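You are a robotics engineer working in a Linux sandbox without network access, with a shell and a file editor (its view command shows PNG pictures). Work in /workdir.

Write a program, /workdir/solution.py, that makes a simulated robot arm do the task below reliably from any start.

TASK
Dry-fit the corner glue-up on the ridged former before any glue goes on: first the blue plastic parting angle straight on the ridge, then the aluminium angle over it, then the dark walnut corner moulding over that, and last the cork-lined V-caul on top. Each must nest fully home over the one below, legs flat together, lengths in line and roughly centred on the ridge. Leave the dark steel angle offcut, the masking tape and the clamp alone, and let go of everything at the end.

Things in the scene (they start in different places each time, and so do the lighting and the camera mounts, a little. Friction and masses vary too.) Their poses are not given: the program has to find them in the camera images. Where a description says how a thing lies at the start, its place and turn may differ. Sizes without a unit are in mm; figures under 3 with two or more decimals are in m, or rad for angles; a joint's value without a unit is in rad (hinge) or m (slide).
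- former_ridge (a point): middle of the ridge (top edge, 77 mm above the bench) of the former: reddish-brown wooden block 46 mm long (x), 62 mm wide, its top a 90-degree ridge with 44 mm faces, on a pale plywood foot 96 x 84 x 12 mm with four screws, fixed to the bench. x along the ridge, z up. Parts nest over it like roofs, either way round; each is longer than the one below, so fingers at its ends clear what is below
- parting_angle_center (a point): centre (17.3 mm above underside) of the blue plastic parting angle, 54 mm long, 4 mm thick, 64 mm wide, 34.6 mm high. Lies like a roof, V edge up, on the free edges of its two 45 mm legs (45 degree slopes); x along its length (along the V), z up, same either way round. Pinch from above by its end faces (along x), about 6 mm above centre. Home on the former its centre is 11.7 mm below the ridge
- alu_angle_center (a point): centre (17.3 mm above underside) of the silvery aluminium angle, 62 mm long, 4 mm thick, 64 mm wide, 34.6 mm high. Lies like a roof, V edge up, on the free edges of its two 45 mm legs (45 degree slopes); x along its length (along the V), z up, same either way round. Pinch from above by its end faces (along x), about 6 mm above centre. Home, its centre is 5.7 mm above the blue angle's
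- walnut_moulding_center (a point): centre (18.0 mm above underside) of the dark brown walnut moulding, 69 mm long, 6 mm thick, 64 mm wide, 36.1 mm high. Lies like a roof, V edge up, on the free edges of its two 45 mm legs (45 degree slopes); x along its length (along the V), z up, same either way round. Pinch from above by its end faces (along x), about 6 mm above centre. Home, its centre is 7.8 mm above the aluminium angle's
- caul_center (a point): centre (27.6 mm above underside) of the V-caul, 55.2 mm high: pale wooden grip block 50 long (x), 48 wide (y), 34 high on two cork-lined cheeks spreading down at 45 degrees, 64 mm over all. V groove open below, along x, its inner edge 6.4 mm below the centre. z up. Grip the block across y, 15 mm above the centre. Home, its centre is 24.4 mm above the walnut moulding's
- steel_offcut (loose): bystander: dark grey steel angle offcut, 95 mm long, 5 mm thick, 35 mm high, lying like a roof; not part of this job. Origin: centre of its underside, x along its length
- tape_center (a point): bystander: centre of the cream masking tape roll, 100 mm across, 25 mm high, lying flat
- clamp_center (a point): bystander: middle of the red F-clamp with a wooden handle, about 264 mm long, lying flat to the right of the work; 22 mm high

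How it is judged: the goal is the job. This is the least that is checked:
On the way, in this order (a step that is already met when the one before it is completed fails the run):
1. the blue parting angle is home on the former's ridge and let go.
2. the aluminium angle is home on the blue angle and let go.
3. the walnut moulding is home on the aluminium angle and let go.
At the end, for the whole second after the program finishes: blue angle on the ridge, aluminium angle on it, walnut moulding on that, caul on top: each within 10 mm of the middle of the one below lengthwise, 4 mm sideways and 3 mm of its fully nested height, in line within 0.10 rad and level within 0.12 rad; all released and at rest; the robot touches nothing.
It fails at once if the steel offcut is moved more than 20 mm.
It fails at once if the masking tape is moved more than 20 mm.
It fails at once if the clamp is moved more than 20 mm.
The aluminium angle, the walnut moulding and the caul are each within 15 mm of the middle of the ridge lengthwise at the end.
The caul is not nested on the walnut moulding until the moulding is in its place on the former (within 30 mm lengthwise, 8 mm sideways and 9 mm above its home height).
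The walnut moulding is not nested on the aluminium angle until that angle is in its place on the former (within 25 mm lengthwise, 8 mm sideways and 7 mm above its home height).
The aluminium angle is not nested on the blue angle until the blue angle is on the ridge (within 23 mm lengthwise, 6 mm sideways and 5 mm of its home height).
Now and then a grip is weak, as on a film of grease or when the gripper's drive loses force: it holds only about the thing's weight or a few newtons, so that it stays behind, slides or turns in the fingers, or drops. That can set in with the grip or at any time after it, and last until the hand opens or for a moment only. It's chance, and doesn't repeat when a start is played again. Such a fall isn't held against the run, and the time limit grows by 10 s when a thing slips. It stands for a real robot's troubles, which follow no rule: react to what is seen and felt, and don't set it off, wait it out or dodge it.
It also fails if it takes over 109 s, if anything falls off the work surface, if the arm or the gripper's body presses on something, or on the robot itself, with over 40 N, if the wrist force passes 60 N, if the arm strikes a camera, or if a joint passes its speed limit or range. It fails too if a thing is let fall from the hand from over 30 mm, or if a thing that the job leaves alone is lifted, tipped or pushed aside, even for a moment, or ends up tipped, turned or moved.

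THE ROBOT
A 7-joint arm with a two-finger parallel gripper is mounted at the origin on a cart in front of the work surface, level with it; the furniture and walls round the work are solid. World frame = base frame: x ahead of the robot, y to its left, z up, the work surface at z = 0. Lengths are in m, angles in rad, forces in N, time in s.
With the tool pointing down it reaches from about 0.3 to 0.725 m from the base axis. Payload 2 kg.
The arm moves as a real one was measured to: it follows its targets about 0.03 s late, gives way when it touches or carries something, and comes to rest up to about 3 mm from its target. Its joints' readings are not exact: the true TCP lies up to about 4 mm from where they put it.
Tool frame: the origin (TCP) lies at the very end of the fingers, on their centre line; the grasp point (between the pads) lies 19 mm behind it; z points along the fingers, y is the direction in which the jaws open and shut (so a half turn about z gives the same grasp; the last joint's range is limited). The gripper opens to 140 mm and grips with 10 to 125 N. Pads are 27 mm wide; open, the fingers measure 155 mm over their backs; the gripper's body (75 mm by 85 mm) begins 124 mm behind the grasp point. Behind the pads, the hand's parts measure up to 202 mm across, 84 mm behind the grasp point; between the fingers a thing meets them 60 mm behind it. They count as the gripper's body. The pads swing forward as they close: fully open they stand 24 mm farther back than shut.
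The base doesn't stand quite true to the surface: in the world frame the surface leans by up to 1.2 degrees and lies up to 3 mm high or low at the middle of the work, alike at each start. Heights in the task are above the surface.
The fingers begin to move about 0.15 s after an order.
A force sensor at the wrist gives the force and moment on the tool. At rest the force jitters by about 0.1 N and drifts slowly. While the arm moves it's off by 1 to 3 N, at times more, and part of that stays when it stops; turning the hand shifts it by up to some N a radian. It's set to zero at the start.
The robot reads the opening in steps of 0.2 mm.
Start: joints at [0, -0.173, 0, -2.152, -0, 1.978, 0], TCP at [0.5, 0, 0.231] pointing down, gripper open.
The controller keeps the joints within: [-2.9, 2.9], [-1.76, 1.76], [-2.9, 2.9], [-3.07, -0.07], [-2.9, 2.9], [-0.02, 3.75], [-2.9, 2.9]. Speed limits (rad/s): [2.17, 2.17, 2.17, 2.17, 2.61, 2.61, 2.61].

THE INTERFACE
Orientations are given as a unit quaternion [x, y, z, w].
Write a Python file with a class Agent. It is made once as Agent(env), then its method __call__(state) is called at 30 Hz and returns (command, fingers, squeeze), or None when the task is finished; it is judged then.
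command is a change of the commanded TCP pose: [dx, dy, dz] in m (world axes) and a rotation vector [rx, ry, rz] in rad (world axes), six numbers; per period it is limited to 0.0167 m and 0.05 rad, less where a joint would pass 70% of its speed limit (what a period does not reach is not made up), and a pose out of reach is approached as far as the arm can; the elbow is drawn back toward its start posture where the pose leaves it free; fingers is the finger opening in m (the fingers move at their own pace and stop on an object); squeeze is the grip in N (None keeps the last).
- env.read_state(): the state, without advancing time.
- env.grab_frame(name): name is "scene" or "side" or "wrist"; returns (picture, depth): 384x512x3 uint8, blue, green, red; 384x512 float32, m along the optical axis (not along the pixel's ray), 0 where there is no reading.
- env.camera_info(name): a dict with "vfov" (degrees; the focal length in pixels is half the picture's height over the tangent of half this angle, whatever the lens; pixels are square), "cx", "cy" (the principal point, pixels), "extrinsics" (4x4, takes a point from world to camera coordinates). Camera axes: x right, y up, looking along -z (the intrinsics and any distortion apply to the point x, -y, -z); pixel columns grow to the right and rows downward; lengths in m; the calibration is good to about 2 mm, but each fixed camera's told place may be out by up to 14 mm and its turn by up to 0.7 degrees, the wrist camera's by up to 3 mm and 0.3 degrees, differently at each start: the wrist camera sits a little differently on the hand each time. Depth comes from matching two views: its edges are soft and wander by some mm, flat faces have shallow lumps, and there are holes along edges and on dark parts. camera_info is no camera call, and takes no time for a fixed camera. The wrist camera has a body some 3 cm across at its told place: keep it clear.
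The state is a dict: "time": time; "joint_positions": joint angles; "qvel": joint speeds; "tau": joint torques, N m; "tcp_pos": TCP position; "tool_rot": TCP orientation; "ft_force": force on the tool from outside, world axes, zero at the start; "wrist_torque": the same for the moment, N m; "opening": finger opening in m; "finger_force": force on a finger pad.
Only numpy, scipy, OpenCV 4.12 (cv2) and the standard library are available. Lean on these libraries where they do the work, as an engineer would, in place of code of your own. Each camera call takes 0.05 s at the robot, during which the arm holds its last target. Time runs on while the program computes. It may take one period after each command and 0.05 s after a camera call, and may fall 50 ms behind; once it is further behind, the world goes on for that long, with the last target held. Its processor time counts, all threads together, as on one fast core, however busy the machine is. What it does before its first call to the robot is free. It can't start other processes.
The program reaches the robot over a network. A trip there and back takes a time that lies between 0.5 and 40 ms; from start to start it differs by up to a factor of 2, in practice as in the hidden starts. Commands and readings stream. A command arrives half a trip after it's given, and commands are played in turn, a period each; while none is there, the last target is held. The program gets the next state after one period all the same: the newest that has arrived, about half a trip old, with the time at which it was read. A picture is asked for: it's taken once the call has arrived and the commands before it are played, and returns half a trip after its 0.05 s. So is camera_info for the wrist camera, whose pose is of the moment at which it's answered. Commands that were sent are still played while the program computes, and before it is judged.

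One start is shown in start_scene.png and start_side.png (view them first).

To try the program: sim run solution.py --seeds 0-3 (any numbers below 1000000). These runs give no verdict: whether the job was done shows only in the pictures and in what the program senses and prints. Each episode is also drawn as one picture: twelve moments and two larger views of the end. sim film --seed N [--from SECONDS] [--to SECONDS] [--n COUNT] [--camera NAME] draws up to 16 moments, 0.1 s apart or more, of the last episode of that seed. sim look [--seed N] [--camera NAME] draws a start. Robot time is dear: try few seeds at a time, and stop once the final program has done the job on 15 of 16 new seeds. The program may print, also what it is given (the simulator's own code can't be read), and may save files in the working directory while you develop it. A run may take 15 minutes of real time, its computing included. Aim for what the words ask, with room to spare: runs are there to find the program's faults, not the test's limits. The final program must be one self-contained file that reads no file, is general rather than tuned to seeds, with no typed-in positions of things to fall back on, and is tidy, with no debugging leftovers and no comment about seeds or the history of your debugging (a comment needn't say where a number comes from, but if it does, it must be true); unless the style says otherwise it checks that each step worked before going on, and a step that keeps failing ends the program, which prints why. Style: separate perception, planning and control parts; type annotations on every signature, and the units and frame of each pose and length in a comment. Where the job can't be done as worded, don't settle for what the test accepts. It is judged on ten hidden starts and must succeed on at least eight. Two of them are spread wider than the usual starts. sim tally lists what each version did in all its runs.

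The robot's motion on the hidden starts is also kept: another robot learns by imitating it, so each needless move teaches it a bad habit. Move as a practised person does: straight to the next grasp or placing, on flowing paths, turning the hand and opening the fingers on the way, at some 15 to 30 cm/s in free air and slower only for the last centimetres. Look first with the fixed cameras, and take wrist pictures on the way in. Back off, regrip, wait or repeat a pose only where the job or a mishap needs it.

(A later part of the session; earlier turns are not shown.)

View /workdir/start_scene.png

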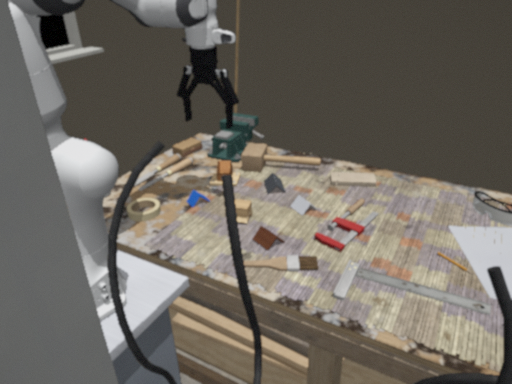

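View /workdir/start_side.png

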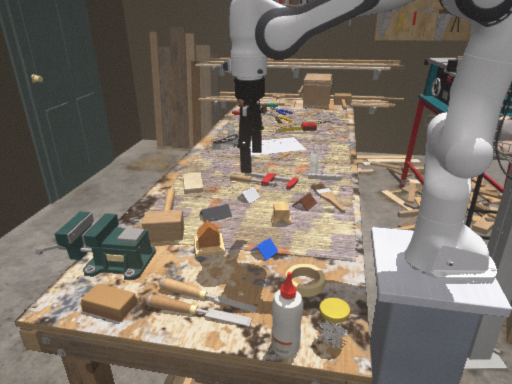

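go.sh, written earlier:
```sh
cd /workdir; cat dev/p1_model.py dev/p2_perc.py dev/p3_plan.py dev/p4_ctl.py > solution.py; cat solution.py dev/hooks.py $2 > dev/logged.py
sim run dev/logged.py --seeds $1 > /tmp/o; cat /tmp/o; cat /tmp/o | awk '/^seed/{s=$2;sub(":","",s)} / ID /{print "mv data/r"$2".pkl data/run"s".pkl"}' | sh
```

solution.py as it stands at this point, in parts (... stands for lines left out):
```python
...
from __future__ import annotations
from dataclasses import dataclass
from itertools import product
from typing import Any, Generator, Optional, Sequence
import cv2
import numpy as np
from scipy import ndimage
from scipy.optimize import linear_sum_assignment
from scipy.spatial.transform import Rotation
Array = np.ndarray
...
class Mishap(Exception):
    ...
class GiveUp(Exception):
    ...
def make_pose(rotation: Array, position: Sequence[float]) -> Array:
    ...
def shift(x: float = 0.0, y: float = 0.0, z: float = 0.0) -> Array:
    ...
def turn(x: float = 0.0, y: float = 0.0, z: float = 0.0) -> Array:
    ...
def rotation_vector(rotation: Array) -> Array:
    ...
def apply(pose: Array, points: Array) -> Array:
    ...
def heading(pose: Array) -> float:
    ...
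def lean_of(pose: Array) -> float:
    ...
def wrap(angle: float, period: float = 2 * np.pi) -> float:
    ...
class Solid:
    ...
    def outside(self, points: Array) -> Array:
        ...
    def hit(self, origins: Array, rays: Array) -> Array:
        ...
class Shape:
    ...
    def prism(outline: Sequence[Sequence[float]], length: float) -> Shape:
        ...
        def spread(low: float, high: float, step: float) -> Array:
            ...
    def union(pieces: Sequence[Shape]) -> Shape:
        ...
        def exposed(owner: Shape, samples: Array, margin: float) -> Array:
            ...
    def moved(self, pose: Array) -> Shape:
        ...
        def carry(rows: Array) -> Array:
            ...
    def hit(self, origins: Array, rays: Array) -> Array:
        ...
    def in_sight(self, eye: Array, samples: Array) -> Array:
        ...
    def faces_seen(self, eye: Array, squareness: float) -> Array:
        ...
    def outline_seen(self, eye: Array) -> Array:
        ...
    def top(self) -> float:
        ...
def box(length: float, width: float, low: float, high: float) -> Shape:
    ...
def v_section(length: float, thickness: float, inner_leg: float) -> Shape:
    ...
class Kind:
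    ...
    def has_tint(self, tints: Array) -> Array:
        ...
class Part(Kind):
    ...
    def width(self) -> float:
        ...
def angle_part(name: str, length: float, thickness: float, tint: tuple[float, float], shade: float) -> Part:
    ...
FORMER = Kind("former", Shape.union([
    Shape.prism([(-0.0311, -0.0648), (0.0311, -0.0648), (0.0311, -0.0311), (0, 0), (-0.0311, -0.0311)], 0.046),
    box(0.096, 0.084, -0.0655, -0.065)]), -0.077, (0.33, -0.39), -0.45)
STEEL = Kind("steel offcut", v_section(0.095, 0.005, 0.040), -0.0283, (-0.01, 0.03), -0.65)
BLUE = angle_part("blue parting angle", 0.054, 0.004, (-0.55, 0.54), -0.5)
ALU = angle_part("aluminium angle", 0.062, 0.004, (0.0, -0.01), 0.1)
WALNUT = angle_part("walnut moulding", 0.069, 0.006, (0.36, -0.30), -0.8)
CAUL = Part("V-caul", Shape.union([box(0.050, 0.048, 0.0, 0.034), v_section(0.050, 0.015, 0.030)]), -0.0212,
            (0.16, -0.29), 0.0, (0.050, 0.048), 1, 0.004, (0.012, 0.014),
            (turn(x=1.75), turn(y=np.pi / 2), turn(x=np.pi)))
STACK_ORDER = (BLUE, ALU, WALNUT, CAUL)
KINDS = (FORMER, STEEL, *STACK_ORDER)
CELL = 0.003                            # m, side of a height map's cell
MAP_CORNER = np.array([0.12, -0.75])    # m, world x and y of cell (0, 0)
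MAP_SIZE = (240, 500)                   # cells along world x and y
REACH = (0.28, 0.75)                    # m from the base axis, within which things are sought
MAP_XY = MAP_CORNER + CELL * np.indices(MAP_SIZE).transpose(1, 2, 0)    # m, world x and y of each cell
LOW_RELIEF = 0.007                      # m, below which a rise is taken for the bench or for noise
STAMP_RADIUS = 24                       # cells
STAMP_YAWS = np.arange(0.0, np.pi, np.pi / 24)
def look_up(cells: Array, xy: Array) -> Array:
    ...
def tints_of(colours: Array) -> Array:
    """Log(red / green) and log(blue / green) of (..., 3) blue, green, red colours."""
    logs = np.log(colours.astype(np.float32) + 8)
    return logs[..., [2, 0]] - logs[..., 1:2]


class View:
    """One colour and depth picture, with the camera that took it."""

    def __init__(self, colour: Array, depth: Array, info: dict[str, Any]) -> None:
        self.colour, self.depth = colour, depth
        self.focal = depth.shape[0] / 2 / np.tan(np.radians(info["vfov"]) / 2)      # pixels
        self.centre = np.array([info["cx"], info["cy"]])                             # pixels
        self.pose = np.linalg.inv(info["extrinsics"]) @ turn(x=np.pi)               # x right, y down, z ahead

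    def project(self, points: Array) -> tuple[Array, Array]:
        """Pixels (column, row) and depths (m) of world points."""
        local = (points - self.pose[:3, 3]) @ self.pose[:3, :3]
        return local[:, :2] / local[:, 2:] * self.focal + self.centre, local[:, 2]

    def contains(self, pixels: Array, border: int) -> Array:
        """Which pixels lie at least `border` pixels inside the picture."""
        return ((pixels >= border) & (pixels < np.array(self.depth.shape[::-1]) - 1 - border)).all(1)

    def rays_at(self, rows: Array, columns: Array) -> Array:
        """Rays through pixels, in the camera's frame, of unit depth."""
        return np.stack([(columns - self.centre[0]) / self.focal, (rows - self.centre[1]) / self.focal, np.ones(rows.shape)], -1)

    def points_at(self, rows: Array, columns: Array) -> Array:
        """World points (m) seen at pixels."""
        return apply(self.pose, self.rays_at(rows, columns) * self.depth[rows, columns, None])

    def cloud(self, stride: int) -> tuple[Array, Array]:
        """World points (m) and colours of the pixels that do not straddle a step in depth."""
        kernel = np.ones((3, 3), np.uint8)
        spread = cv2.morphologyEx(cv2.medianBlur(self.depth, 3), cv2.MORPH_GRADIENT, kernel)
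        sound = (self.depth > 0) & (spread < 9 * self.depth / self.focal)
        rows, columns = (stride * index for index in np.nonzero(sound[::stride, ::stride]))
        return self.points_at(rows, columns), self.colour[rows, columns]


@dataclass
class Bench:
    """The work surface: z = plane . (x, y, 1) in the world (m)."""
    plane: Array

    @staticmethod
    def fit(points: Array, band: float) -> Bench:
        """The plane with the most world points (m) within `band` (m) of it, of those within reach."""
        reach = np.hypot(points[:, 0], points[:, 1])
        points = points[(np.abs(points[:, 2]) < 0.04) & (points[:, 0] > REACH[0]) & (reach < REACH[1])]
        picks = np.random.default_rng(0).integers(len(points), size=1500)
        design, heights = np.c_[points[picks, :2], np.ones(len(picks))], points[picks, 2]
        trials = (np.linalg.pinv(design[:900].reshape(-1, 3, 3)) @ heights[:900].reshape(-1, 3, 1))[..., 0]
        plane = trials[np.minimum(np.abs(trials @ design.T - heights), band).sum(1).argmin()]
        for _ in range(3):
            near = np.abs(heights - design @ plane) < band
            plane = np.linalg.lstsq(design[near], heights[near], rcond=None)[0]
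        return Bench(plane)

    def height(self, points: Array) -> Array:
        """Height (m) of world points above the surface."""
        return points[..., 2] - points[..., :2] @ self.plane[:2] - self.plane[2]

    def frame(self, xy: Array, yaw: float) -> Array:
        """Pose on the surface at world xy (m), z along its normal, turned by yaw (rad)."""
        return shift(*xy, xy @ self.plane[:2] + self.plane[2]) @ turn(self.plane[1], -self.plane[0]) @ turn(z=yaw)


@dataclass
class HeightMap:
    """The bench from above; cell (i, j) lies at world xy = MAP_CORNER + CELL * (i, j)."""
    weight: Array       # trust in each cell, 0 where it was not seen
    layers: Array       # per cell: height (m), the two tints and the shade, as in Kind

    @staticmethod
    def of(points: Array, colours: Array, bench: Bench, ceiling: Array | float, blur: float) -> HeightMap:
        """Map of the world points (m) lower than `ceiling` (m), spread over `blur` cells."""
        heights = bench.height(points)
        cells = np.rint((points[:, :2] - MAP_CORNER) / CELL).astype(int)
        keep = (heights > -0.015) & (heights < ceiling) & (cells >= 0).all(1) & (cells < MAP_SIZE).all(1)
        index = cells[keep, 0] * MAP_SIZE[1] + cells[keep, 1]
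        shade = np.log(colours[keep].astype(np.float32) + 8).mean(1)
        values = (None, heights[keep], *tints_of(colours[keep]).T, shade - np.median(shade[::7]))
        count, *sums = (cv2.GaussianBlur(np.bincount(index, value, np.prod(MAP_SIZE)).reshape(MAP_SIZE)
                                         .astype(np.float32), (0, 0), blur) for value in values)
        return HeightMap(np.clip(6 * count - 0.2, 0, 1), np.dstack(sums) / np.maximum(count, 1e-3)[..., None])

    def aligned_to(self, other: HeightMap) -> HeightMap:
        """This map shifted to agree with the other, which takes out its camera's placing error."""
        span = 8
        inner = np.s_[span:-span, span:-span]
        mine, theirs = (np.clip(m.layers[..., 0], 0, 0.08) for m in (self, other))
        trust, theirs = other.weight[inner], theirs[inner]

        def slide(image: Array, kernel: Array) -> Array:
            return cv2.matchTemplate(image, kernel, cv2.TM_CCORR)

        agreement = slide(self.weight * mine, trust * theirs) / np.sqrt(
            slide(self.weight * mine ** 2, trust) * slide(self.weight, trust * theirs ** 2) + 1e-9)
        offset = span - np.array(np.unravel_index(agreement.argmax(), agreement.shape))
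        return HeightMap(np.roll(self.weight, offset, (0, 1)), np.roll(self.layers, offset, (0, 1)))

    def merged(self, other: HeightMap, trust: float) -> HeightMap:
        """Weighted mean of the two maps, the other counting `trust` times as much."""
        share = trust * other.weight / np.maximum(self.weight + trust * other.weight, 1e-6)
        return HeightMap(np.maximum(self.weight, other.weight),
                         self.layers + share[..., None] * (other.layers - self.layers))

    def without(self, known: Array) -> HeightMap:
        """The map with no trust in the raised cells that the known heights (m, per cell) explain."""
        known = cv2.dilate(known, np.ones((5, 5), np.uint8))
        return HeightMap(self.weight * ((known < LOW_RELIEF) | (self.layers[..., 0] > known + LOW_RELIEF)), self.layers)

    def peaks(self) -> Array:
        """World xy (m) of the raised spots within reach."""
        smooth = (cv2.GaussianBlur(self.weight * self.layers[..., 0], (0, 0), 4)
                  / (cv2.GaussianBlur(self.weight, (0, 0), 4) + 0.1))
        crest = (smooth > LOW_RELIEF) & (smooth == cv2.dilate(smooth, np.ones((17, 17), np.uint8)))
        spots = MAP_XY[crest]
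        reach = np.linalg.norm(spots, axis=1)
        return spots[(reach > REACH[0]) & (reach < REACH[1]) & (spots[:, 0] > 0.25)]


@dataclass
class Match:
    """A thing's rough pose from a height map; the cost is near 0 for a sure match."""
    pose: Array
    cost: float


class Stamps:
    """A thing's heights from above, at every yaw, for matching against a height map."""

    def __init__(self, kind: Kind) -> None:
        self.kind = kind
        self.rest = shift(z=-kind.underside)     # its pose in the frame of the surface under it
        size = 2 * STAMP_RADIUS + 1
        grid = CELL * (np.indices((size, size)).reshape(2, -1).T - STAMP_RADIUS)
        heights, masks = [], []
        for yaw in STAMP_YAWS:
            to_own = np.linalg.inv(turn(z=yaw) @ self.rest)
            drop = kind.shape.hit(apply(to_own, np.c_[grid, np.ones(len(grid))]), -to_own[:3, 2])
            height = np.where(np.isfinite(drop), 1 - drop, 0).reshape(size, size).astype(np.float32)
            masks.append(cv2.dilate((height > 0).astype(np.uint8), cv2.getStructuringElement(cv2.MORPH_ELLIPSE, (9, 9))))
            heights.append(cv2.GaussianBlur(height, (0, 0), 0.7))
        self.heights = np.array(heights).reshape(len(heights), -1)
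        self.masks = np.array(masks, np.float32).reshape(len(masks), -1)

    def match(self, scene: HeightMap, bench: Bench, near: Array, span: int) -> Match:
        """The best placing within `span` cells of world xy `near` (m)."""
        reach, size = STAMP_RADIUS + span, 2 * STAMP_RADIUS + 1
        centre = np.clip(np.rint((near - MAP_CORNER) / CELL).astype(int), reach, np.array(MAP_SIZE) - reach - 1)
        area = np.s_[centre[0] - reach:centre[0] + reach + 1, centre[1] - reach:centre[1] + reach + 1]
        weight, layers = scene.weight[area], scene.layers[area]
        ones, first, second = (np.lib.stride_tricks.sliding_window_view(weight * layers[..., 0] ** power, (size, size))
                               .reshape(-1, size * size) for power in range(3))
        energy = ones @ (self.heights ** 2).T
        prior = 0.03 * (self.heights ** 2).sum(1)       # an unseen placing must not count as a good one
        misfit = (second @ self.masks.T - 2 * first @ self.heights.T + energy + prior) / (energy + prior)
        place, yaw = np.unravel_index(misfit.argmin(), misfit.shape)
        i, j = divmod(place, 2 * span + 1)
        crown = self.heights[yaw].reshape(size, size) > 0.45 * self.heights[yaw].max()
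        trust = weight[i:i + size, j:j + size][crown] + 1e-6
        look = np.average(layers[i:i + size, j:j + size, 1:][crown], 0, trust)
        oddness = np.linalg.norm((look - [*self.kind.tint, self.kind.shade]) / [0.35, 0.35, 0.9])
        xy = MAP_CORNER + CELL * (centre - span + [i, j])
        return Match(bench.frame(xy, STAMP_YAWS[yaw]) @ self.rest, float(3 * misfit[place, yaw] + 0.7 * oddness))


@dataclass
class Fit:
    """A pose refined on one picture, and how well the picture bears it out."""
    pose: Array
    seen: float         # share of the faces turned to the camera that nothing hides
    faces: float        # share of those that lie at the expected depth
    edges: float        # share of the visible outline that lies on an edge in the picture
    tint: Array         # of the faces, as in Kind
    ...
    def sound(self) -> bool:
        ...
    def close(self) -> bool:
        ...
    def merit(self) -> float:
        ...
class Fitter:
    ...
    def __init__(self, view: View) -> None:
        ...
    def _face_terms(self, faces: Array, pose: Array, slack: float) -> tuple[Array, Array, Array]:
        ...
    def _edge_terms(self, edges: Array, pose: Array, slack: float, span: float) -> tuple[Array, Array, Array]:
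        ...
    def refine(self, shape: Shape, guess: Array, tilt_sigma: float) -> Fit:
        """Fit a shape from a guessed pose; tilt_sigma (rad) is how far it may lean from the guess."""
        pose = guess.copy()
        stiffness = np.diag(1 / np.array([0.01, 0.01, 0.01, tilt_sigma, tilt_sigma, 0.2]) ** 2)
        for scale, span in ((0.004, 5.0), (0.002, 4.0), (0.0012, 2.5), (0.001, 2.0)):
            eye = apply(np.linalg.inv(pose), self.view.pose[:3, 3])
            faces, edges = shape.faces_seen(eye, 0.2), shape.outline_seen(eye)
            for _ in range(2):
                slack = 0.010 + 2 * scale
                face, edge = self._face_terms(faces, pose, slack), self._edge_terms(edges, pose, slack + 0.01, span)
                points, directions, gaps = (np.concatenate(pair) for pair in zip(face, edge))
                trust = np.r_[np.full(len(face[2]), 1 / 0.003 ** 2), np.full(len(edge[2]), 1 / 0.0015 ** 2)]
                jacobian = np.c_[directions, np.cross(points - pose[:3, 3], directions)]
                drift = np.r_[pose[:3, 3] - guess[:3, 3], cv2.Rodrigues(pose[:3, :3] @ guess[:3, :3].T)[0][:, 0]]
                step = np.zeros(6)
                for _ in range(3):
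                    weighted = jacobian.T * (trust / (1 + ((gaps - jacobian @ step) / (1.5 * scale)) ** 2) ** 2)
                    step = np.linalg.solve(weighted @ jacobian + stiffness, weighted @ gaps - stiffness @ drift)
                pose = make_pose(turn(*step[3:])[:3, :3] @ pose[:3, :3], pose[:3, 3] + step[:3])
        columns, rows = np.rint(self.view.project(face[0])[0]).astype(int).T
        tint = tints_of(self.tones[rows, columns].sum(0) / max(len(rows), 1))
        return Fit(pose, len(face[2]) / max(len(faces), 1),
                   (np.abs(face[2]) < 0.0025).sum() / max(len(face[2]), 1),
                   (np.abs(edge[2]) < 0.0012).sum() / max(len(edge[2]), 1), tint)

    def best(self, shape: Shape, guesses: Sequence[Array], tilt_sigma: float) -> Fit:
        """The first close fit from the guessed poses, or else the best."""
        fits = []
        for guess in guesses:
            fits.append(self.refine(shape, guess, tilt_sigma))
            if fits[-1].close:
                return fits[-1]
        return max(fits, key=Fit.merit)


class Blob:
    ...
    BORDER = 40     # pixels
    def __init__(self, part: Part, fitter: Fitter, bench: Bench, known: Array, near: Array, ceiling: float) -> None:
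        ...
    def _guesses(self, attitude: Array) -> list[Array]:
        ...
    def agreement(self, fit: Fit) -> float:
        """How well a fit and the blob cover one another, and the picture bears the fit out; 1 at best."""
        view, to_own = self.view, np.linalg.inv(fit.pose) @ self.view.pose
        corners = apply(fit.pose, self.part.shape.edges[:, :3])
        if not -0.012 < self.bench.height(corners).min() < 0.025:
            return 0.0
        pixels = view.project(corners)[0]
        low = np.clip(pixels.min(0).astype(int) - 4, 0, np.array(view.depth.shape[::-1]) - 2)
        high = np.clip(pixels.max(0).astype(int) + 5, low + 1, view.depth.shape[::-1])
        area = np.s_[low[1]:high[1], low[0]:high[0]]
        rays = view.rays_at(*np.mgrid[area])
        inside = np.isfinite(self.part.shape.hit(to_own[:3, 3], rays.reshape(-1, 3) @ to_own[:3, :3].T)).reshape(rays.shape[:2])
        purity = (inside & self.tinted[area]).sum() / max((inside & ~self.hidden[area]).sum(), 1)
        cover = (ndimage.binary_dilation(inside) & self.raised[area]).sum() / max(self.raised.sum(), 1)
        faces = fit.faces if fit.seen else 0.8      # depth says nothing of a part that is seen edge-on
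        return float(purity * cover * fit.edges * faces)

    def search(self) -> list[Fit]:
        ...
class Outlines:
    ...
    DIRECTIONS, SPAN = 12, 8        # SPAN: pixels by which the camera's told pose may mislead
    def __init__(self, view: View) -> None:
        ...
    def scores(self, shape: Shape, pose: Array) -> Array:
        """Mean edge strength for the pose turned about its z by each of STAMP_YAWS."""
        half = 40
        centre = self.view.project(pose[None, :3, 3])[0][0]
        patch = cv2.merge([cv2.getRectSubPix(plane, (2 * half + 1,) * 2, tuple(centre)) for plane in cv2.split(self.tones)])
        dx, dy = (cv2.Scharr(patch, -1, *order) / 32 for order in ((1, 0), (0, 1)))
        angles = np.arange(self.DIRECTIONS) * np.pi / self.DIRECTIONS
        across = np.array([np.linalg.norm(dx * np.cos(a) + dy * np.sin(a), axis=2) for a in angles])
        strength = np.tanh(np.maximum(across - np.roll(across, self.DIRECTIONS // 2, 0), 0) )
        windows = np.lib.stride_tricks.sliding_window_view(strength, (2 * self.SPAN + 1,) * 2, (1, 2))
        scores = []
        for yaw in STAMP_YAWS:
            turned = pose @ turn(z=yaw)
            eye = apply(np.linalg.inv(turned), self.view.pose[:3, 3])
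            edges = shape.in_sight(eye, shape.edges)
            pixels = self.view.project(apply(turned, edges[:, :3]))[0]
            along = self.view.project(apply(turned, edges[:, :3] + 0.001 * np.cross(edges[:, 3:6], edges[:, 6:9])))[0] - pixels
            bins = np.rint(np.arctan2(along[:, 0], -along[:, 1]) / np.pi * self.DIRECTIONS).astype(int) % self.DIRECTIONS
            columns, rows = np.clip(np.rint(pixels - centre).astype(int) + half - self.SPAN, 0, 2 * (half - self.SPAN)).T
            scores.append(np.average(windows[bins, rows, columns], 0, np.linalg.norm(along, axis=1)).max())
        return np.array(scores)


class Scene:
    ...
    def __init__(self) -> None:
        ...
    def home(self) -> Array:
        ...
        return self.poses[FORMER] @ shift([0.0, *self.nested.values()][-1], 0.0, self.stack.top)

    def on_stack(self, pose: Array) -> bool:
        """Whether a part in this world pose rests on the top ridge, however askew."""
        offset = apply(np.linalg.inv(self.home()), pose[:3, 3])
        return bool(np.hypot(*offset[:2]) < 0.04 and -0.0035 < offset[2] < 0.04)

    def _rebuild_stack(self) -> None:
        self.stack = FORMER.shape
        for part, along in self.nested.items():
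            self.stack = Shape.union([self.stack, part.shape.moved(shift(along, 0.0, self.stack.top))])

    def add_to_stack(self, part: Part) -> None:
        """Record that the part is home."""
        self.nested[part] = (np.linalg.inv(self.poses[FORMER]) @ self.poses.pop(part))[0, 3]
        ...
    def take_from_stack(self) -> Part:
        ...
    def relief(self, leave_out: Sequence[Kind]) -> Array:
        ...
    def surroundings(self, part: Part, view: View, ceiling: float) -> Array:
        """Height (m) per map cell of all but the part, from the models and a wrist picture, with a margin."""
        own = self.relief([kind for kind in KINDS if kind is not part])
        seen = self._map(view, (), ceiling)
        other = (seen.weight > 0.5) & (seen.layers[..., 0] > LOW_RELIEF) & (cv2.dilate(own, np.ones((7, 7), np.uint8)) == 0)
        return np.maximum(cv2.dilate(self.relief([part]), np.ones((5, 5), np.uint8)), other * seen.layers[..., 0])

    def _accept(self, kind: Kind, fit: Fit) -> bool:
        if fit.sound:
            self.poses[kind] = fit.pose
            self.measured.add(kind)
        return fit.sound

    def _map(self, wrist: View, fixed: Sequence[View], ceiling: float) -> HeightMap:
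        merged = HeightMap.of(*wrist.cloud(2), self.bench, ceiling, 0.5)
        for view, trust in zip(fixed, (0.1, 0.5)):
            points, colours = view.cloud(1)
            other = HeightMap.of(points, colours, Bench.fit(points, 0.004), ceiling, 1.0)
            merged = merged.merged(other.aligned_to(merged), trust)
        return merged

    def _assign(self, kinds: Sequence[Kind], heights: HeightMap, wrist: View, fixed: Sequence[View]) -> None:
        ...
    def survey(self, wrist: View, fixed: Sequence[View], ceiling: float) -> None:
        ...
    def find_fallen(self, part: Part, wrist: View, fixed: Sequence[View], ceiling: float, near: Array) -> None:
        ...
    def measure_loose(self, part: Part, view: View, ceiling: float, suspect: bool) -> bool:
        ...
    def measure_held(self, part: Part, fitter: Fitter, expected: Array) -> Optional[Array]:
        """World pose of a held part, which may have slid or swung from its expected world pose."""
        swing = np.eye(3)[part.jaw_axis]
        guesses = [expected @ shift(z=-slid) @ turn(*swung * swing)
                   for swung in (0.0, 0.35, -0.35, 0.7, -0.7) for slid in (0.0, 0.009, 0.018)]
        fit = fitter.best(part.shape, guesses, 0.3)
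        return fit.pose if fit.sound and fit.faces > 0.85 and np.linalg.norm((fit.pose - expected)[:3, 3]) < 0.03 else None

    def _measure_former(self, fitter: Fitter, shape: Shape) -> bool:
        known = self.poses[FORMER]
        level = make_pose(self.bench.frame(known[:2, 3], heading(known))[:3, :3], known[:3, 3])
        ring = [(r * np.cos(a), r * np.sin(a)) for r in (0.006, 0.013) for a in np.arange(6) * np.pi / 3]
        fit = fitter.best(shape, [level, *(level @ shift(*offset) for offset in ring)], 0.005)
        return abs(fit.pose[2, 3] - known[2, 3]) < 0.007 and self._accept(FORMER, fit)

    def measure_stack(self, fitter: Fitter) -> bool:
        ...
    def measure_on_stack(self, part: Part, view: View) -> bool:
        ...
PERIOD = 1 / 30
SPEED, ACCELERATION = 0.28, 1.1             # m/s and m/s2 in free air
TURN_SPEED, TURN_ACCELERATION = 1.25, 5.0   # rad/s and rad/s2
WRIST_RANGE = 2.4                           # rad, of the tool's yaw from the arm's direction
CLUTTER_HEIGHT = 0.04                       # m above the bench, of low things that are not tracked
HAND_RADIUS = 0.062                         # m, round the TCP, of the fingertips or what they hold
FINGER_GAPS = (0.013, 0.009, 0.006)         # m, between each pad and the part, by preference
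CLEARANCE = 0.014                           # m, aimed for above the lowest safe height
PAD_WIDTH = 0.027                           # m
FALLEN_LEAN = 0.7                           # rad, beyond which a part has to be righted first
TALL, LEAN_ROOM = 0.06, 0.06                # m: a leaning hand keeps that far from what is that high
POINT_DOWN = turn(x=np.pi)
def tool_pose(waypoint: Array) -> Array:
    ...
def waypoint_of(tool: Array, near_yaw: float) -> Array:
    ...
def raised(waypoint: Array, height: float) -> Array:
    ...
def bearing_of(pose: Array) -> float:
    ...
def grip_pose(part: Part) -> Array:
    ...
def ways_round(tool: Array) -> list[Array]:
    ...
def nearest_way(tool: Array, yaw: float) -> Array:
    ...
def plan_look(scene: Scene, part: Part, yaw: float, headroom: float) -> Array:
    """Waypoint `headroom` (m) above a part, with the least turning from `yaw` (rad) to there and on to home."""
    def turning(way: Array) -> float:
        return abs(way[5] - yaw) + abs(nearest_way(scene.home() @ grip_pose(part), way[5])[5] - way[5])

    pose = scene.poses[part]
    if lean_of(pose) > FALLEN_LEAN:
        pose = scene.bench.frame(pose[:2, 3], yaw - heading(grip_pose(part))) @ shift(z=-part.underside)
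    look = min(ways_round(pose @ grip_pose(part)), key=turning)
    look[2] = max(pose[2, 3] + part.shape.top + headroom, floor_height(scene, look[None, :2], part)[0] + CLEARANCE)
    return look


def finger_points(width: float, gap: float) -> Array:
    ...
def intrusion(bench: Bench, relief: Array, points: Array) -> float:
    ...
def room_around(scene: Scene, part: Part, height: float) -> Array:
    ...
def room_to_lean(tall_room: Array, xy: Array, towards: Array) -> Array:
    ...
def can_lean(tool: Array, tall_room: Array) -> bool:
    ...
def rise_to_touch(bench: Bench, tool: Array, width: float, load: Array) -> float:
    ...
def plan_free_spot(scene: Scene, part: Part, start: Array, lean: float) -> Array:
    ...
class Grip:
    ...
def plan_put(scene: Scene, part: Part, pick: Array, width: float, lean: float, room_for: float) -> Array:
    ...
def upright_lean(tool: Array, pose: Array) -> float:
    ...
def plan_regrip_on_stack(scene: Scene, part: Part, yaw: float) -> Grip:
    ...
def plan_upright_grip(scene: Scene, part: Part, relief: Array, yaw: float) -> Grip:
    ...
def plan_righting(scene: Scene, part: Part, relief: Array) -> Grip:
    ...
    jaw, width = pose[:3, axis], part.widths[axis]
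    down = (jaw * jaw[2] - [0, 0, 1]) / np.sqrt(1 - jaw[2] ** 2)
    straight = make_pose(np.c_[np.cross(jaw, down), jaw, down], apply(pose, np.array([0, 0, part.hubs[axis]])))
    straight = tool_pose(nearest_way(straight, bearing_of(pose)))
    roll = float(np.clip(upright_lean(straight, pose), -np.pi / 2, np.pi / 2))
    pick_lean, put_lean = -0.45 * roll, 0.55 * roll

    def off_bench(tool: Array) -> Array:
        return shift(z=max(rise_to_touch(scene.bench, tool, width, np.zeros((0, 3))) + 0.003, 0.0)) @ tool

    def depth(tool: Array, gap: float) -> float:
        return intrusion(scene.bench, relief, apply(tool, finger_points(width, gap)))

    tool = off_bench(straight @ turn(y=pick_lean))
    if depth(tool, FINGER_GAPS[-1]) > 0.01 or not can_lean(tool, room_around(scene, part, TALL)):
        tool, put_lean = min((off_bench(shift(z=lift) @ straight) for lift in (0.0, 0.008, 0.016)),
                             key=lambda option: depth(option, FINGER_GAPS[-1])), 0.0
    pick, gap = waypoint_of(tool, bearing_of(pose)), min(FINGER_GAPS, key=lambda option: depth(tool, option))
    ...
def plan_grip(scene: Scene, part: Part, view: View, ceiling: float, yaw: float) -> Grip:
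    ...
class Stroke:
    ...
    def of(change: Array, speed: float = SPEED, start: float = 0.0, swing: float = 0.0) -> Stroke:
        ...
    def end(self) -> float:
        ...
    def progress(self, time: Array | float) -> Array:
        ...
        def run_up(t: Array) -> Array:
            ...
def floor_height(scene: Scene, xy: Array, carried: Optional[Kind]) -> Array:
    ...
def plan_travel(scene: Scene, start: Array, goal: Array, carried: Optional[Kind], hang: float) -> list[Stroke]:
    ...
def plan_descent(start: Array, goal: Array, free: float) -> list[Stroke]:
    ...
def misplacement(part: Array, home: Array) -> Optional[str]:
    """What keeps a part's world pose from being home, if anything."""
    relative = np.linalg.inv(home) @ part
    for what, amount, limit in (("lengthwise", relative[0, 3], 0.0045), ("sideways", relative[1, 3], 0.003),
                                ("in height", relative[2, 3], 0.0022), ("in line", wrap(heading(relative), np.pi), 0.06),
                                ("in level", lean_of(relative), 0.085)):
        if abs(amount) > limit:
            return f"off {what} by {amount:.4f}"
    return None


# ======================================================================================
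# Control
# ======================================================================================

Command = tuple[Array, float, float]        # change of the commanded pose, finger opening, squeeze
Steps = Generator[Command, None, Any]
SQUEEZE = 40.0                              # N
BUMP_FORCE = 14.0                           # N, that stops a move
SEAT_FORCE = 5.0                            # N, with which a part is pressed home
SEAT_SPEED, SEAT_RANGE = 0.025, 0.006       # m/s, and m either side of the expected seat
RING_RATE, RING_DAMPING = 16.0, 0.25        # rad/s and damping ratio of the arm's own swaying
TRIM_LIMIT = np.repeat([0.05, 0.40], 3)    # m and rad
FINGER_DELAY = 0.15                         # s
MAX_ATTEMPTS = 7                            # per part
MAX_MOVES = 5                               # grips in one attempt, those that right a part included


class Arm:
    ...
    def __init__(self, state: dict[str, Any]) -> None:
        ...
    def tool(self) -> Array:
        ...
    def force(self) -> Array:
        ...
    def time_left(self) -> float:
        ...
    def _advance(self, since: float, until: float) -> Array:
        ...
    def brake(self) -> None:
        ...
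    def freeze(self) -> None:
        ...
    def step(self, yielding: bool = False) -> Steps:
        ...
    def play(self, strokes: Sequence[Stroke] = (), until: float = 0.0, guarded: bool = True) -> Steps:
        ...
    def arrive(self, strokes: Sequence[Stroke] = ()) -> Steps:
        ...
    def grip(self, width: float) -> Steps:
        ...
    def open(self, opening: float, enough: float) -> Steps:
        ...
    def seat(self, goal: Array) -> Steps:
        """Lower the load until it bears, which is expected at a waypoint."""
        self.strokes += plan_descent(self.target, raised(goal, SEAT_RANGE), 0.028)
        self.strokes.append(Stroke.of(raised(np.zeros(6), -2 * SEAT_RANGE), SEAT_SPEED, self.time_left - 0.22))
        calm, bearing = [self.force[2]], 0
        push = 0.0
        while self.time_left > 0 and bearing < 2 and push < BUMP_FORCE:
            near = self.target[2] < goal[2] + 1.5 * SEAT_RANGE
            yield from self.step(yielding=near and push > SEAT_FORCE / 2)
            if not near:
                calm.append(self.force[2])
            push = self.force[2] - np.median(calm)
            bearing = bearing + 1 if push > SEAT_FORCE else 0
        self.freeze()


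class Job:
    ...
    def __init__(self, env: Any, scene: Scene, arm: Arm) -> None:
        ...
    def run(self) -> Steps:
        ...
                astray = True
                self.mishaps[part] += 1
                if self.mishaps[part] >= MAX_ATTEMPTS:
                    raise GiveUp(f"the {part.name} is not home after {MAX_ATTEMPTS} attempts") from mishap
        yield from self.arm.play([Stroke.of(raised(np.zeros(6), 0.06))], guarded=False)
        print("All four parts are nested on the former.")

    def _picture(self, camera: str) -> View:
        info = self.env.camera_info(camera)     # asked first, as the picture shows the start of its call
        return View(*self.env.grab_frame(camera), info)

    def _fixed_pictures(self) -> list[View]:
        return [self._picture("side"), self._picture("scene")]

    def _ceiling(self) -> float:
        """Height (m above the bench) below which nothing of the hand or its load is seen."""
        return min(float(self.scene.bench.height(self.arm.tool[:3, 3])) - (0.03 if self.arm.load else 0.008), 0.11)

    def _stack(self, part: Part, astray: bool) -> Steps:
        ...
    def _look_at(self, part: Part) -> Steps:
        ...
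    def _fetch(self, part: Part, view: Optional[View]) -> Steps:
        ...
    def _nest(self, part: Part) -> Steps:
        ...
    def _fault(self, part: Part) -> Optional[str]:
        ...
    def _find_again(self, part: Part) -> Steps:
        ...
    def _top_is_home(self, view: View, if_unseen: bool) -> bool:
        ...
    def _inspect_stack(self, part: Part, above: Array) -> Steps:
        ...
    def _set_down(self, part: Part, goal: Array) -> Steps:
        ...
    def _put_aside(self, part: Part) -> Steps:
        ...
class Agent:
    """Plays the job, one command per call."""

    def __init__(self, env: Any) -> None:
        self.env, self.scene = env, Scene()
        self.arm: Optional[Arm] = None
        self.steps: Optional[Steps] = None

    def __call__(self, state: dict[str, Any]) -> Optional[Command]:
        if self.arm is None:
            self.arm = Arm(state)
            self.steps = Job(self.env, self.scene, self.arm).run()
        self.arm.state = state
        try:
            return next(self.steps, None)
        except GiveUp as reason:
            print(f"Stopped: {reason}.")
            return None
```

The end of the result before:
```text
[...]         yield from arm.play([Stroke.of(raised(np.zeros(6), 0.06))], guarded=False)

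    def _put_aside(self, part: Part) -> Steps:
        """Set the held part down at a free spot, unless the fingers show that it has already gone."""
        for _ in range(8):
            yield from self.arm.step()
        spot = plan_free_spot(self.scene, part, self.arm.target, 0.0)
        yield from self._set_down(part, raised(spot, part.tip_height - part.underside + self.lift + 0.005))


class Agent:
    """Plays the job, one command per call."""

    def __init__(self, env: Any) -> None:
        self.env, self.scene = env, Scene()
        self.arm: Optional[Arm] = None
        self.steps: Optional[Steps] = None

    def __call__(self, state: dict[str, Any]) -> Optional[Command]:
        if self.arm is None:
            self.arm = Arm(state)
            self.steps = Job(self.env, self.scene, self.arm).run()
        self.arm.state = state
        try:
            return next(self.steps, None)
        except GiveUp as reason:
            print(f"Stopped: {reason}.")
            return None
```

```bash
cd /workdir && sh -c 'cat dev/p1_model.py dev/p2_perc.py dev/p3_plan.py dev/p4_ctl.py > solution.py'; mkdir -p dev/old && mv dev/p[1-4]_*.py dev/old/ && sed -i 's#cat dev/p1_model.py.*> solution.py; ##' dev/go.sh && cat dev/go.sh; awk 'length>120{print FNR": "length": "$0}' solution.py; python3 -m pyflakes solution.py; python3 - <<'E'
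import ast
t=ast.parse(open('solution.py').read())
src=open('solution.py').read()
import re
for n in ast.walk(t):
    if isinstance(n,ast.FunctionDef):
        if n.returns is None or any(a.annotation is None and a.arg!='self' for a in n.args.args): print('unannot',n.name)
        if len(re.findall(r'\b'+n.name+r'\b',src))<2: print('unused',n.name)
        if not ast.get_docstring(n): print('nodoc',n.name,[a.arg for a in n.args.args])
for n in t.body:
    if isinstance(n,ast.Assign):
        for x in ast.walk(n.targets[0]):
            if isinstance(x,ast.Name) and len(re.findall(r'\b'+x.id+r'\b',src))<2: print('unused',x.id)
E
sim tally | tail -40
```

```text
cd /workdir; cat solution.py dev/hooks.py $2 > dev/logged.py
sim run dev/logged.py --seeds $1 > /tmp/o; cat /tmp/o; cat /tmp/o | awk '/^seed/{s=$2;sub(":","",s)} / ID /{print "mv data/r"$2".pkl data/run"s".pkl"}' | sh
166: 128:         return self.in_sight(eye, self.faces[(to_eye * self.faces[:, 3:]).sum(1) > squareness * np.linalg.norm(to_eye, axis=1)])
290: 129:         return np.stack([(columns - self.centre[0]) / self.focal, (rows - self.centre[1]) / self.focal, np.ones(rows.shape)], -1)
408: 121:             masks.append(cv2.dilate((height > 0).astype(np.uint8), cv2.getStructuringElement(cv2.MORPH_ELLIPSE, (9, 9))))
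587: 128:         inside = np.isfinite(self.part.shape.hit(to_own[:3, 3], rays.reshape(-1, 3) @ to_own[:3, :3].T)).reshape(rays.shape[:2])
615: 124:         patch = cv2.merge([cv2.getRectSubPix(plane, (2 * half + 1,) * 2, tuple(centre)) for plane in cv2.split(self.tones)])
627: 127:             along = self.view.project(apply(turned, edges[:, :3] + 0.001 * np.cross(edges[:, 3:6], edges[:, 6:9])))[0] - pixels
628: 121:             bins = np.rint(np.arctan2(along[:, 0], -along[:, 1]) / np.pi * self.DIRECTIONS).astype(int) % self.DIRECTIONS
629: 121:             columns, rows = np.clip(np.rint(pixels - centre).astype(int) + half - self.SPAN, 0, 2 * (half - self.SPAN)).T
687: 124:         other = (seen.weight > 0.5) & (seen.layers[..., 0] > LOW_RELIEF) & (cv2.dilate(own, np.ones((7, 7), np.uint8)) == 0)
737: 124:         new = (heights.layers[..., 0] > LOW_RELIEF + 0.003) & (known < LOW_RELIEF) & part.has_tint(heights.layers[..., 1:3])
738: 122:         score = cv2.GaussianBlur(heights.weight * new, (0, 0), 5) * np.exp(-np.linalg.norm(MAP_XY - near, axis=-1) / 0.15)
782: 123:         return fit.pose if fit.sound and fit.faces > 0.85 and np.linalg.norm((fit.pose - expected)[:3, 3]) < 0.03 else None
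810: 122:         guesses = [home @ shift(x) @ turn(x=roll) for roll in (0.0, 0.35, -0.35) for x in (0.0, 0.01, -0.01, 0.02, -0.02)]
926: 122:     """The rise (m) of a world pose of the tool at which its pads or load (points, m, tool frame) just touch the bench."""
958: 132:     """Waypoint that sets down a part gripped at waypoint `pick`, the tool leaning (rad) about its y, with room for a lean (rad)."""
983: 126:     for lean, aside, lift, gap in product((0.0, 0.3, -0.3, 0.6, -0.6), (0.0, 0.008, -0.008), (0.0, 0.005, 0.01), FINGER_GAPS):
1102: 125:     while ((start[2] + up.change[2] * up.progress(times) + down.change[2] * down.progress(times) < floor) & under_way).any():
1120: 121:                                 ("in height", relative[2, 3], 0.0022), ("in line", wrap(heading(relative), np.pi), 0.06),
1175: 127:         return sum((stroke.change * (stroke.progress(until) - stroke.progress(since)) for stroke in self.strokes), np.zeros(6))
1343: 132:             if view is None or np.linalg.norm(xy - arm.target[:2]) > 0.04 or arm.target[2] < floor_height(scene, xy[None], part)[0]:
nodoc __init__ ['self', 'colour', 'depth', 'info']
nodoc __init__ ['self', 'kind']
nodoc __init__ ['self', 'view']
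nodoc __init__ ['self', 'view']
nodoc __init__ ['self']
nodoc _rebuild_stack ['self']
nodoc _accept ['self', 'kind', 'fit']
nodoc _map ['self', 'wrist', 'fixed', 'ceiling']
nodoc _measure_former ['self', 'fitter', 'shape']
nodoc turning ['way']
nodoc off_bench ['tool']
nodoc depth ['tool', 'gap']
nodoc __init__ ['self', 'state']
nodoc _advance ['self', 'since', 'until']
nodoc __init__ ['self', 'env', 'scene', 'arm']
nodoc _picture ['self', 'camera']
nodoc _fixed_pictures ['self']
nodoc __init__ ['self', 'env']
unused __call__
nodoc __call__ ['self', 'state']
nodoc spread ['low', 'high', 'step']
nodoc exposed ['owner', 'samples', 'margin']
nodoc carry ['rows']
nodoc slide ['image', 'kernel']
nodoc run_up ['t']
versions 1-2: 34 runs
version 3, dev/logged.py: 1 runs, on seeds 0; peak wrist force 20 N, highest fall 1 mm, largest shift of a thing to be left alone 0 mm
version 4, dev/logged.py: 2 runs, on seeds 1-2; peak wrist force 10 N, highest fall 0 mm, largest shift of a thing to be left alone 0 mm
version 5, dev/logged.py: 6 runs, on seeds 3-8; peak wrist force 11 N, highest fall 7 mm, largest shift of a thing to be left alone 0 mm
version 6, dev/logged.py: 3 runs, on seeds 9-11; peak wrist force 7 N, highest fall 63 mm, largest shift of a thing to be left alone 4 mm
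version 7, dev/logged.py: 2 runs, on seeds 12-13; peak wrist force 7 N, highest fall 5 mm, largest shift of a thing to be left alone 0 mm
version 8, dev/logged.py: 2 runs, on seeds 12,14; peak wrist force 12 N, highest fall 15 mm, largest shift of a thing to be left alone 0 mm
version 9, dev/logged.py: 2 runs, on seeds 12,14; peak wrist force 8 N, highest fall 9 mm, largest shift of a thing to be left alone 0 mm
version 10, dev/logged.py: 4 runs, on seeds 9,11,102,104; peak wrist force 20 N, highest fall 86 mm, largest shift of a thing to be left alone 0 mm
version 11, dev/logged.py: 1 runs, on seeds 3; peak wrist force 8 N, highest fall 12 mm, largest shift of a thing to be left alone 0 mm
version 12, dev/logged.py: 3 runs, on seeds 102-103,105; peak wrist force 17 N, highest fall 32 mm, largest shift of a thing to be left alone 15 mm
version 13, dev/logged.py: 3 runs, on seeds 102-103,106; peak wrist force 15 N, highest fall 62 mm, largest shift of a thing to be left alone 10 mm
version 14, dev/logged.py: 3 runs, on seeds 106-107,109; peak wrist force 10 N, highest fall 66 mm, largest shift of a thing to be left alone 0 mm
The program as it stands hasn't run.
```

```bash
cd /workdir && cp solution.py dev/old/before_tidy.py && python3 - <<'E'
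s=open('solution.py').read()
def R(a,b):
    global s
    assert s.count(a)==1,(s.count(a),a)
    s=s.replace(a,b)
R('''        return self.in_sight(eye, self.faces[(to_eye * self.faces[:, 3:]).sum(1) > squareness * np.linalg.norm(to_eye, axis=1)])
''','''        facing = (to_eye * self.faces[:, 3:]).sum(1) > squareness * np.linalg.norm(to_eye, axis=1)
        return self.in_sight(eye, self.faces[facing])
''')
R('''        return np.stack([(columns - self.centre[0]) / self.focal, (rows - self.centre[1]) / self.focal, np.ones(rows.shape)], -1)
''','''        right, down = (columns - self.centre[0]) / self.focal, (rows - self.centre[1]) / self.focal
        return np.stack([right, down, np.ones(rows.shape)], -1)
''')
R('''        heights, masks = [], []
''','''        rim = cv2.getStructuringElement(cv2.MORPH_ELLIPSE, (9, 9))
        heights, masks = [], []
''')
R('''cv2.getStructuringElement(cv2.MORPH_ELLIPSE, (9, 9))))
''','''rim))
''')
R('''        rays = view.rays_at(*np.mgrid[area])
        inside = np.isfinite(self.part.shape.hit(to_own[:3, 3], rays.reshape(-1, 3) @ to_own[:3, :3].T)).reshape(rays.shape[:2])
''','''        rays = view.rays_at(*np.mgrid[area]) @ to_own[:3, :3].T
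        inside = np.isfinite(self.part.shape.hit(to_own[:3, 3], rays.reshape(-1, 3))).reshape(rays.shape[:2])
''')
R('''        patch = cv2.merge([cv2.getRectSubPix(plane, (2 * half + 1,) * 2, tuple(centre)) for plane in cv2.split(self.tones)])
''','''        patch = cv2.merge([cv2.getRectSubPix(plane, (2 * half + 1,) * 2, tuple(centre))
                           for plane in cv2.split(self.tones)])
''')
R('0), 0) )','0), 0))')
R('''            along = self.view.project(apply(turned, edges[:, :3] + 0.001 * np.cross(edges[:, 3:6], edges[:, 6:9])))[0] - pixels
            bins = np.rint(np.arctan2(along[:, 0], -along[:, 1]) / np.pi * self.DIRECTIONS).astype(int) % self.DIRECTIONS
            columns, rows = np.clip(np.rint(pixels - centre).astype(int) + half - self.SPAN, 0, 2 * (half - self.SPAN)).T
''','''            ahead = edges[:, :3] + 0.001 * np.cross(edges[:, 3:6], edges[:, 6:9])
            along = self.view.project(apply(turned, ahead))[0] - pixels
            slant = np.arctan2(along[:, 0], -along[:, 1])
            bins = np.rint(slant / np.pi * self.DIRECTIONS).astype(int) % self.DIRECTIONS
            columns, rows = np.clip(np.rint(pixels - centre).astype(int) + middle, 0, 2 * middle).T
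''')
R('''        half = 40
''','''        half = 40                   # pixels, half the side of the patch that is searched
        middle = half - self.SPAN
''')
R('''        """Mean edge strength for the pose turned''','''        """Mean edge strength for a world pose turned''')
R('''        other = (seen.weight > 0.5) & (seen.layers[..., 0] > LOW_RELIEF) & (cv2.dilate(own, np.ones((7, 7), np.uint8)) == 0)
''','''        apart = cv2.dilate(own, np.ones((7, 7), np.uint8)) == 0
        other = (seen.weight > 0.5) & (seen.layers[..., 0] > LOW_RELIEF) & apart
''')
R('''        new = (heights.layers[..., 0] > LOW_RELIEF + 0.003) & (known < LOW_RELIEF) & part.has_tint(heights.layers[..., 1:3])
        score = cv2.GaussianBlur(heights.weight * new, (0, 0), 5) * np.exp(-np.linalg.norm(MAP_XY - near, axis=-1) / 0.15)
''','''        new = (heights.layers[..., 0] > LOW_RELIEF + 0.003) & (known < LOW_RELIEF)
        score = cv2.GaussianBlur(heights.weight * (new & part.has_tint(heights.layers[..., 1:3])), (0, 0), 5)
        score = score * np.exp(-np.linalg.norm(MAP_XY - near, axis=-1) / 0.15)
''')
R('''        return fit.pose if fit.sound and fit.faces > 0.85 and np.linalg.norm((fit.pose - expected)[:3, 3]) < 0.03 else None
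''','''        in_hand = np.linalg.norm((fit.pose - expected)[:3, 3]) < 0.03
        return fit.pose if fit.sound and fit.faces > 0.85 and in_hand else None
''')
R('''        guesses = [home @ shift(x) @ turn(x=roll) for roll in (0.0, 0.35, -0.35) for x in (0.0, 0.01, -0.01, 0.02, -0.02)]
''','''        guesses = [home @ shift(x) @ turn(x=roll)
                   for roll in (0.0, 0.35, -0.35) for x in (0.0, 0.01, -0.01, 0.02, -0.02)]
''')
R('''    """The rise (m) of a world pose of the tool at which its pads or load (points, m, tool frame) just touch the bench."""
''','''    """The rise (m) of a world pose of the tool at which its pads or its load just touch the bench.

    The pads are `width` (m) apart; the load is given as points (m, tool frame).
    """
''')
R('''    """Waypoint that sets down a part gripped at waypoint `pick`, the tool leaning (rad) about its y, with room for a lean (rad)."""
''','''    """Waypoint that sets down a part of a width (m) that is gripped at waypoint `pick`.

    The tool leans by `lean` (rad) about its y there, and has room for a lean of `room_for` (rad).
    """
''')
R('''    for lean, aside, lift, gap in product((0.0, 0.3, -0.3, 0.6, -0.6), (0.0, 0.008, -0.008), (0.0, 0.005, 0.01), FINGER_GAPS):
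''','''    leans, asides, lifts = (0.0, 0.3, -0.3, 0.6, -0.6), (0.0, 0.008, -0.008), (0.0, 0.005, 0.01)    # rad, m, m
    for lean, aside, lift, gap in product(leans, asides, lifts, FINGER_GAPS):
''')
R('''    while ((start[2] + up.change[2] * up.progress(times) + down.change[2] * down.progress(times) < floor) & under_way).any():
''','''    risen = start[2] + up.change[2] * up.progress(times)
    while ((risen + down.change[2] * down.progress(times) < floor) & under_way).any():
''')
R('''    """What keeps a part's world pose from being home, if anything."""
    relative = np.linalg.inv(home) @ part
    for what, amount, limit in (("lengthwise", relative[0, 3], 0.0045), ("sideways", relative[1, 3], 0.003),
                                ("in height", relative[2, 3], 0.0022), ("in line", wrap(heading(relative), np.pi), 0.06),
                                ("in level", lean_of(relative), 0.085)):
        if abs(amount) > limit:
            return f"off {what} by {amount:.4f}"
''','''    """What keeps a part's world pose from being its world pose at home, if anything."""
    relative = np.linalg.inv(home) @ part
    for what, amount, limit, unit in (("lengthwise", relative[0, 3], 0.0045, "m"),
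                                      ("sideways", relative[1, 3], 0.003, "m"),
                                      ("in height", relative[2, 3], 0.0022, "m"),
                                      ("in line", wrap(heading(relative), np.pi), 0.06, "rad"),
                                      ("in level", lean_of(relative), 0.085, "rad")):
        if abs(amount) > limit:
            return f"off {what} by {amount:.4f} {unit}"
''')
R('''        return sum((stroke.change * (stroke.progress(until) - stroke.progress(since)) for stroke in self.strokes), np.zeros(6))
''','''        """Change of waypoint that the strokes make between two times (s from now)."""
        shares = (stroke.change * (stroke.progress(until) - stroke.progress(since)) for stroke in self.strokes)
        return sum(shares, np.zeros(6))
''')
R('''            if view is None or np.linalg.norm(xy - arm.target[:2]) > 0.04 or arm.target[2] < floor_height(scene, xy[None], part)[0]:
''','''            above = np.linalg.norm(xy - arm.target[:2]) <= 0.04 and arm.target[2] >= floor_height(scene, xy[None], part)
            if view is None or not above:
''')
R("TRIM_LIMIT = np.repeat([0.05, 0.40], 3)    # m","TRIM_LIMIT = np.repeat([0.05, 0.40], 3)     # m")
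R("Command = tuple[Array, float, float]        # change of the commanded pose, finger opening, squeeze",
  "Command = tuple[Array, float, float]        # change of the TCP's pose (m, rad, world axes), opening (m), squeeze (N)")
R('''    def _map(self, wrist: View, fixed: Sequence[View], ceiling: float) -> HeightMap:
''','''    def _map(self, wrist: View, fixed: Sequence[View], ceiling: float) -> HeightMap:
        """What the pictures show below `ceiling` (m above the bench), as one map."""
''')
R('''    def _measure_former(self, fitter: Fitter, shape: Shape) -> bool:
''','''    def _measure_former(self, fitter: Fitter, shape: Shape) -> bool:
        """Refine the former's world pose, by its shape with what lies on it (in its frame)."""
''')
R('''    def _accept(self, kind: Kind, fit: Fit) -> bool:
''','''    def _accept(self, kind: Kind, fit: Fit) -> bool:
        """Record the fit's world pose if it is sound."""
''')
R('''    def _rebuild_stack(self) -> None:
''','''    def _rebuild_stack(self) -> None:
        """Make the stack's shape from the former and the parts that are home."""
''')
R('''    def turning(way: Array) -> float:
''','''    def turning(way: Array) -> float:
        """Turn (rad) to a waypoint and from there to home."""
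''')
R('''    def off_bench(tool: Array) -> Array:
''','''    def off_bench(tool: Array) -> Array:
        """A world pose of the tool, raised if the pads would touch the bench."""
''')
R('''    def depth(tool: Array, gap: float) -> float:
''','''    def depth(tool: Array, gap: float) -> float:
        """Intrusion (m) of the fingers, open by `gap` (m), at a world pose of the tool."""
''')
R('''    def _picture(self, camera: str) -> View:
''','''    def _picture(self, camera: str) -> View:
        """A picture from the named camera, with that camera's world pose."""
''')
R('''    def _fixed_pictures(self) -> list[View]:
''','''    def _fixed_pictures(self) -> list[View]:
        """Pictures from the two fixed cameras."""
''')
R('''-> Optional[Command]:
''','''-> Optional[Command]:
        """The next command, or None once the job is done or given up."""
''')
R('''        calm, bearing = [self.force[2]], 0
        push = 0.0
''','''        calm, bearing, push = [self.force[2]], 0, 0.0
''')
R('''    """A thing's rough pose from a height map; the cost is near 0 for a sure match."""''','''    """A thing's rough world pose from a height map; the cost is near 0 for a sure match."""''')
R('''    """A pose refined on one picture,''','''    """A world pose refined on one picture,''')
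R('''Fit a shape from a guessed pose;''','''Fit a shape from a guessed world pose;''')
R('''from the guessed poses, or else''','''from the guessed world poses, or else''')
R("        self.pose = np.linalg.inv(info[\"extrinsics\"]) @ turn(x=np.pi)               # x right, y down, z ahead",
  "        self.pose = np.linalg.inv(info[\"extrinsics\"]) @ turn(x=np.pi)                # in the world; y down, z ahead")
R("depth.shape[0] / 2 / np.tan(np.radians(info[\"vfov\"]) / 2)      # pixels","depth.shape[0] / 2 / np.tan(np.radians(info[\"vfov\"]) / 2)       # pixels")
open('solution.py','w').write(s)
E
sed -i 's/arm.target\[2\] >= floor_height(scene, xy\[None\], part)$/arm.target[2] >= floor_height(scene, xy[None], part)[0]/' solution.py
grep -n "above = np.linalg" -B2 -A4 solution.py; awk 'length>120{print FNR": "length": "$0}' solution.py; grep -n 'self.focal =' -A3 solution.py
```

```text
1372-        for _ in range(MAX_MOVES):
1373-            xy = scene.poses[part][:2, 3]
1374:            above = np.linalg.norm(xy - arm.target[:2]) <= 0.04 and arm.target[2] >= floor_height(scene, xy[None], part)[0]
1375-            if view is None or not above:
1376-                view = yield from self._look_at(part)
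1377-            grip = plan_grip(scene, part, view, self._ceiling(), arm.target[5])
1378-            yield from arm.open(grip.opening, 0.02)
1374: 123:             above = np.linalg.norm(xy - arm.target[:2]) <= 0.04 and arm.target[2] >= floor_height(scene, xy[None], part)[0]
276:        self.focal = depth.shape[0] / 2 / np.tan(np.radians(info["vfov"]) / 2)       # pixels
277-        self.centre = np.array([info["cx"], info["cy"]])                             # pixels
278-        self.pose = np.linalg.inv(info["extrinsics"]) @ turn(x=np.pi)                # in the world; y down, z ahead
279-
```

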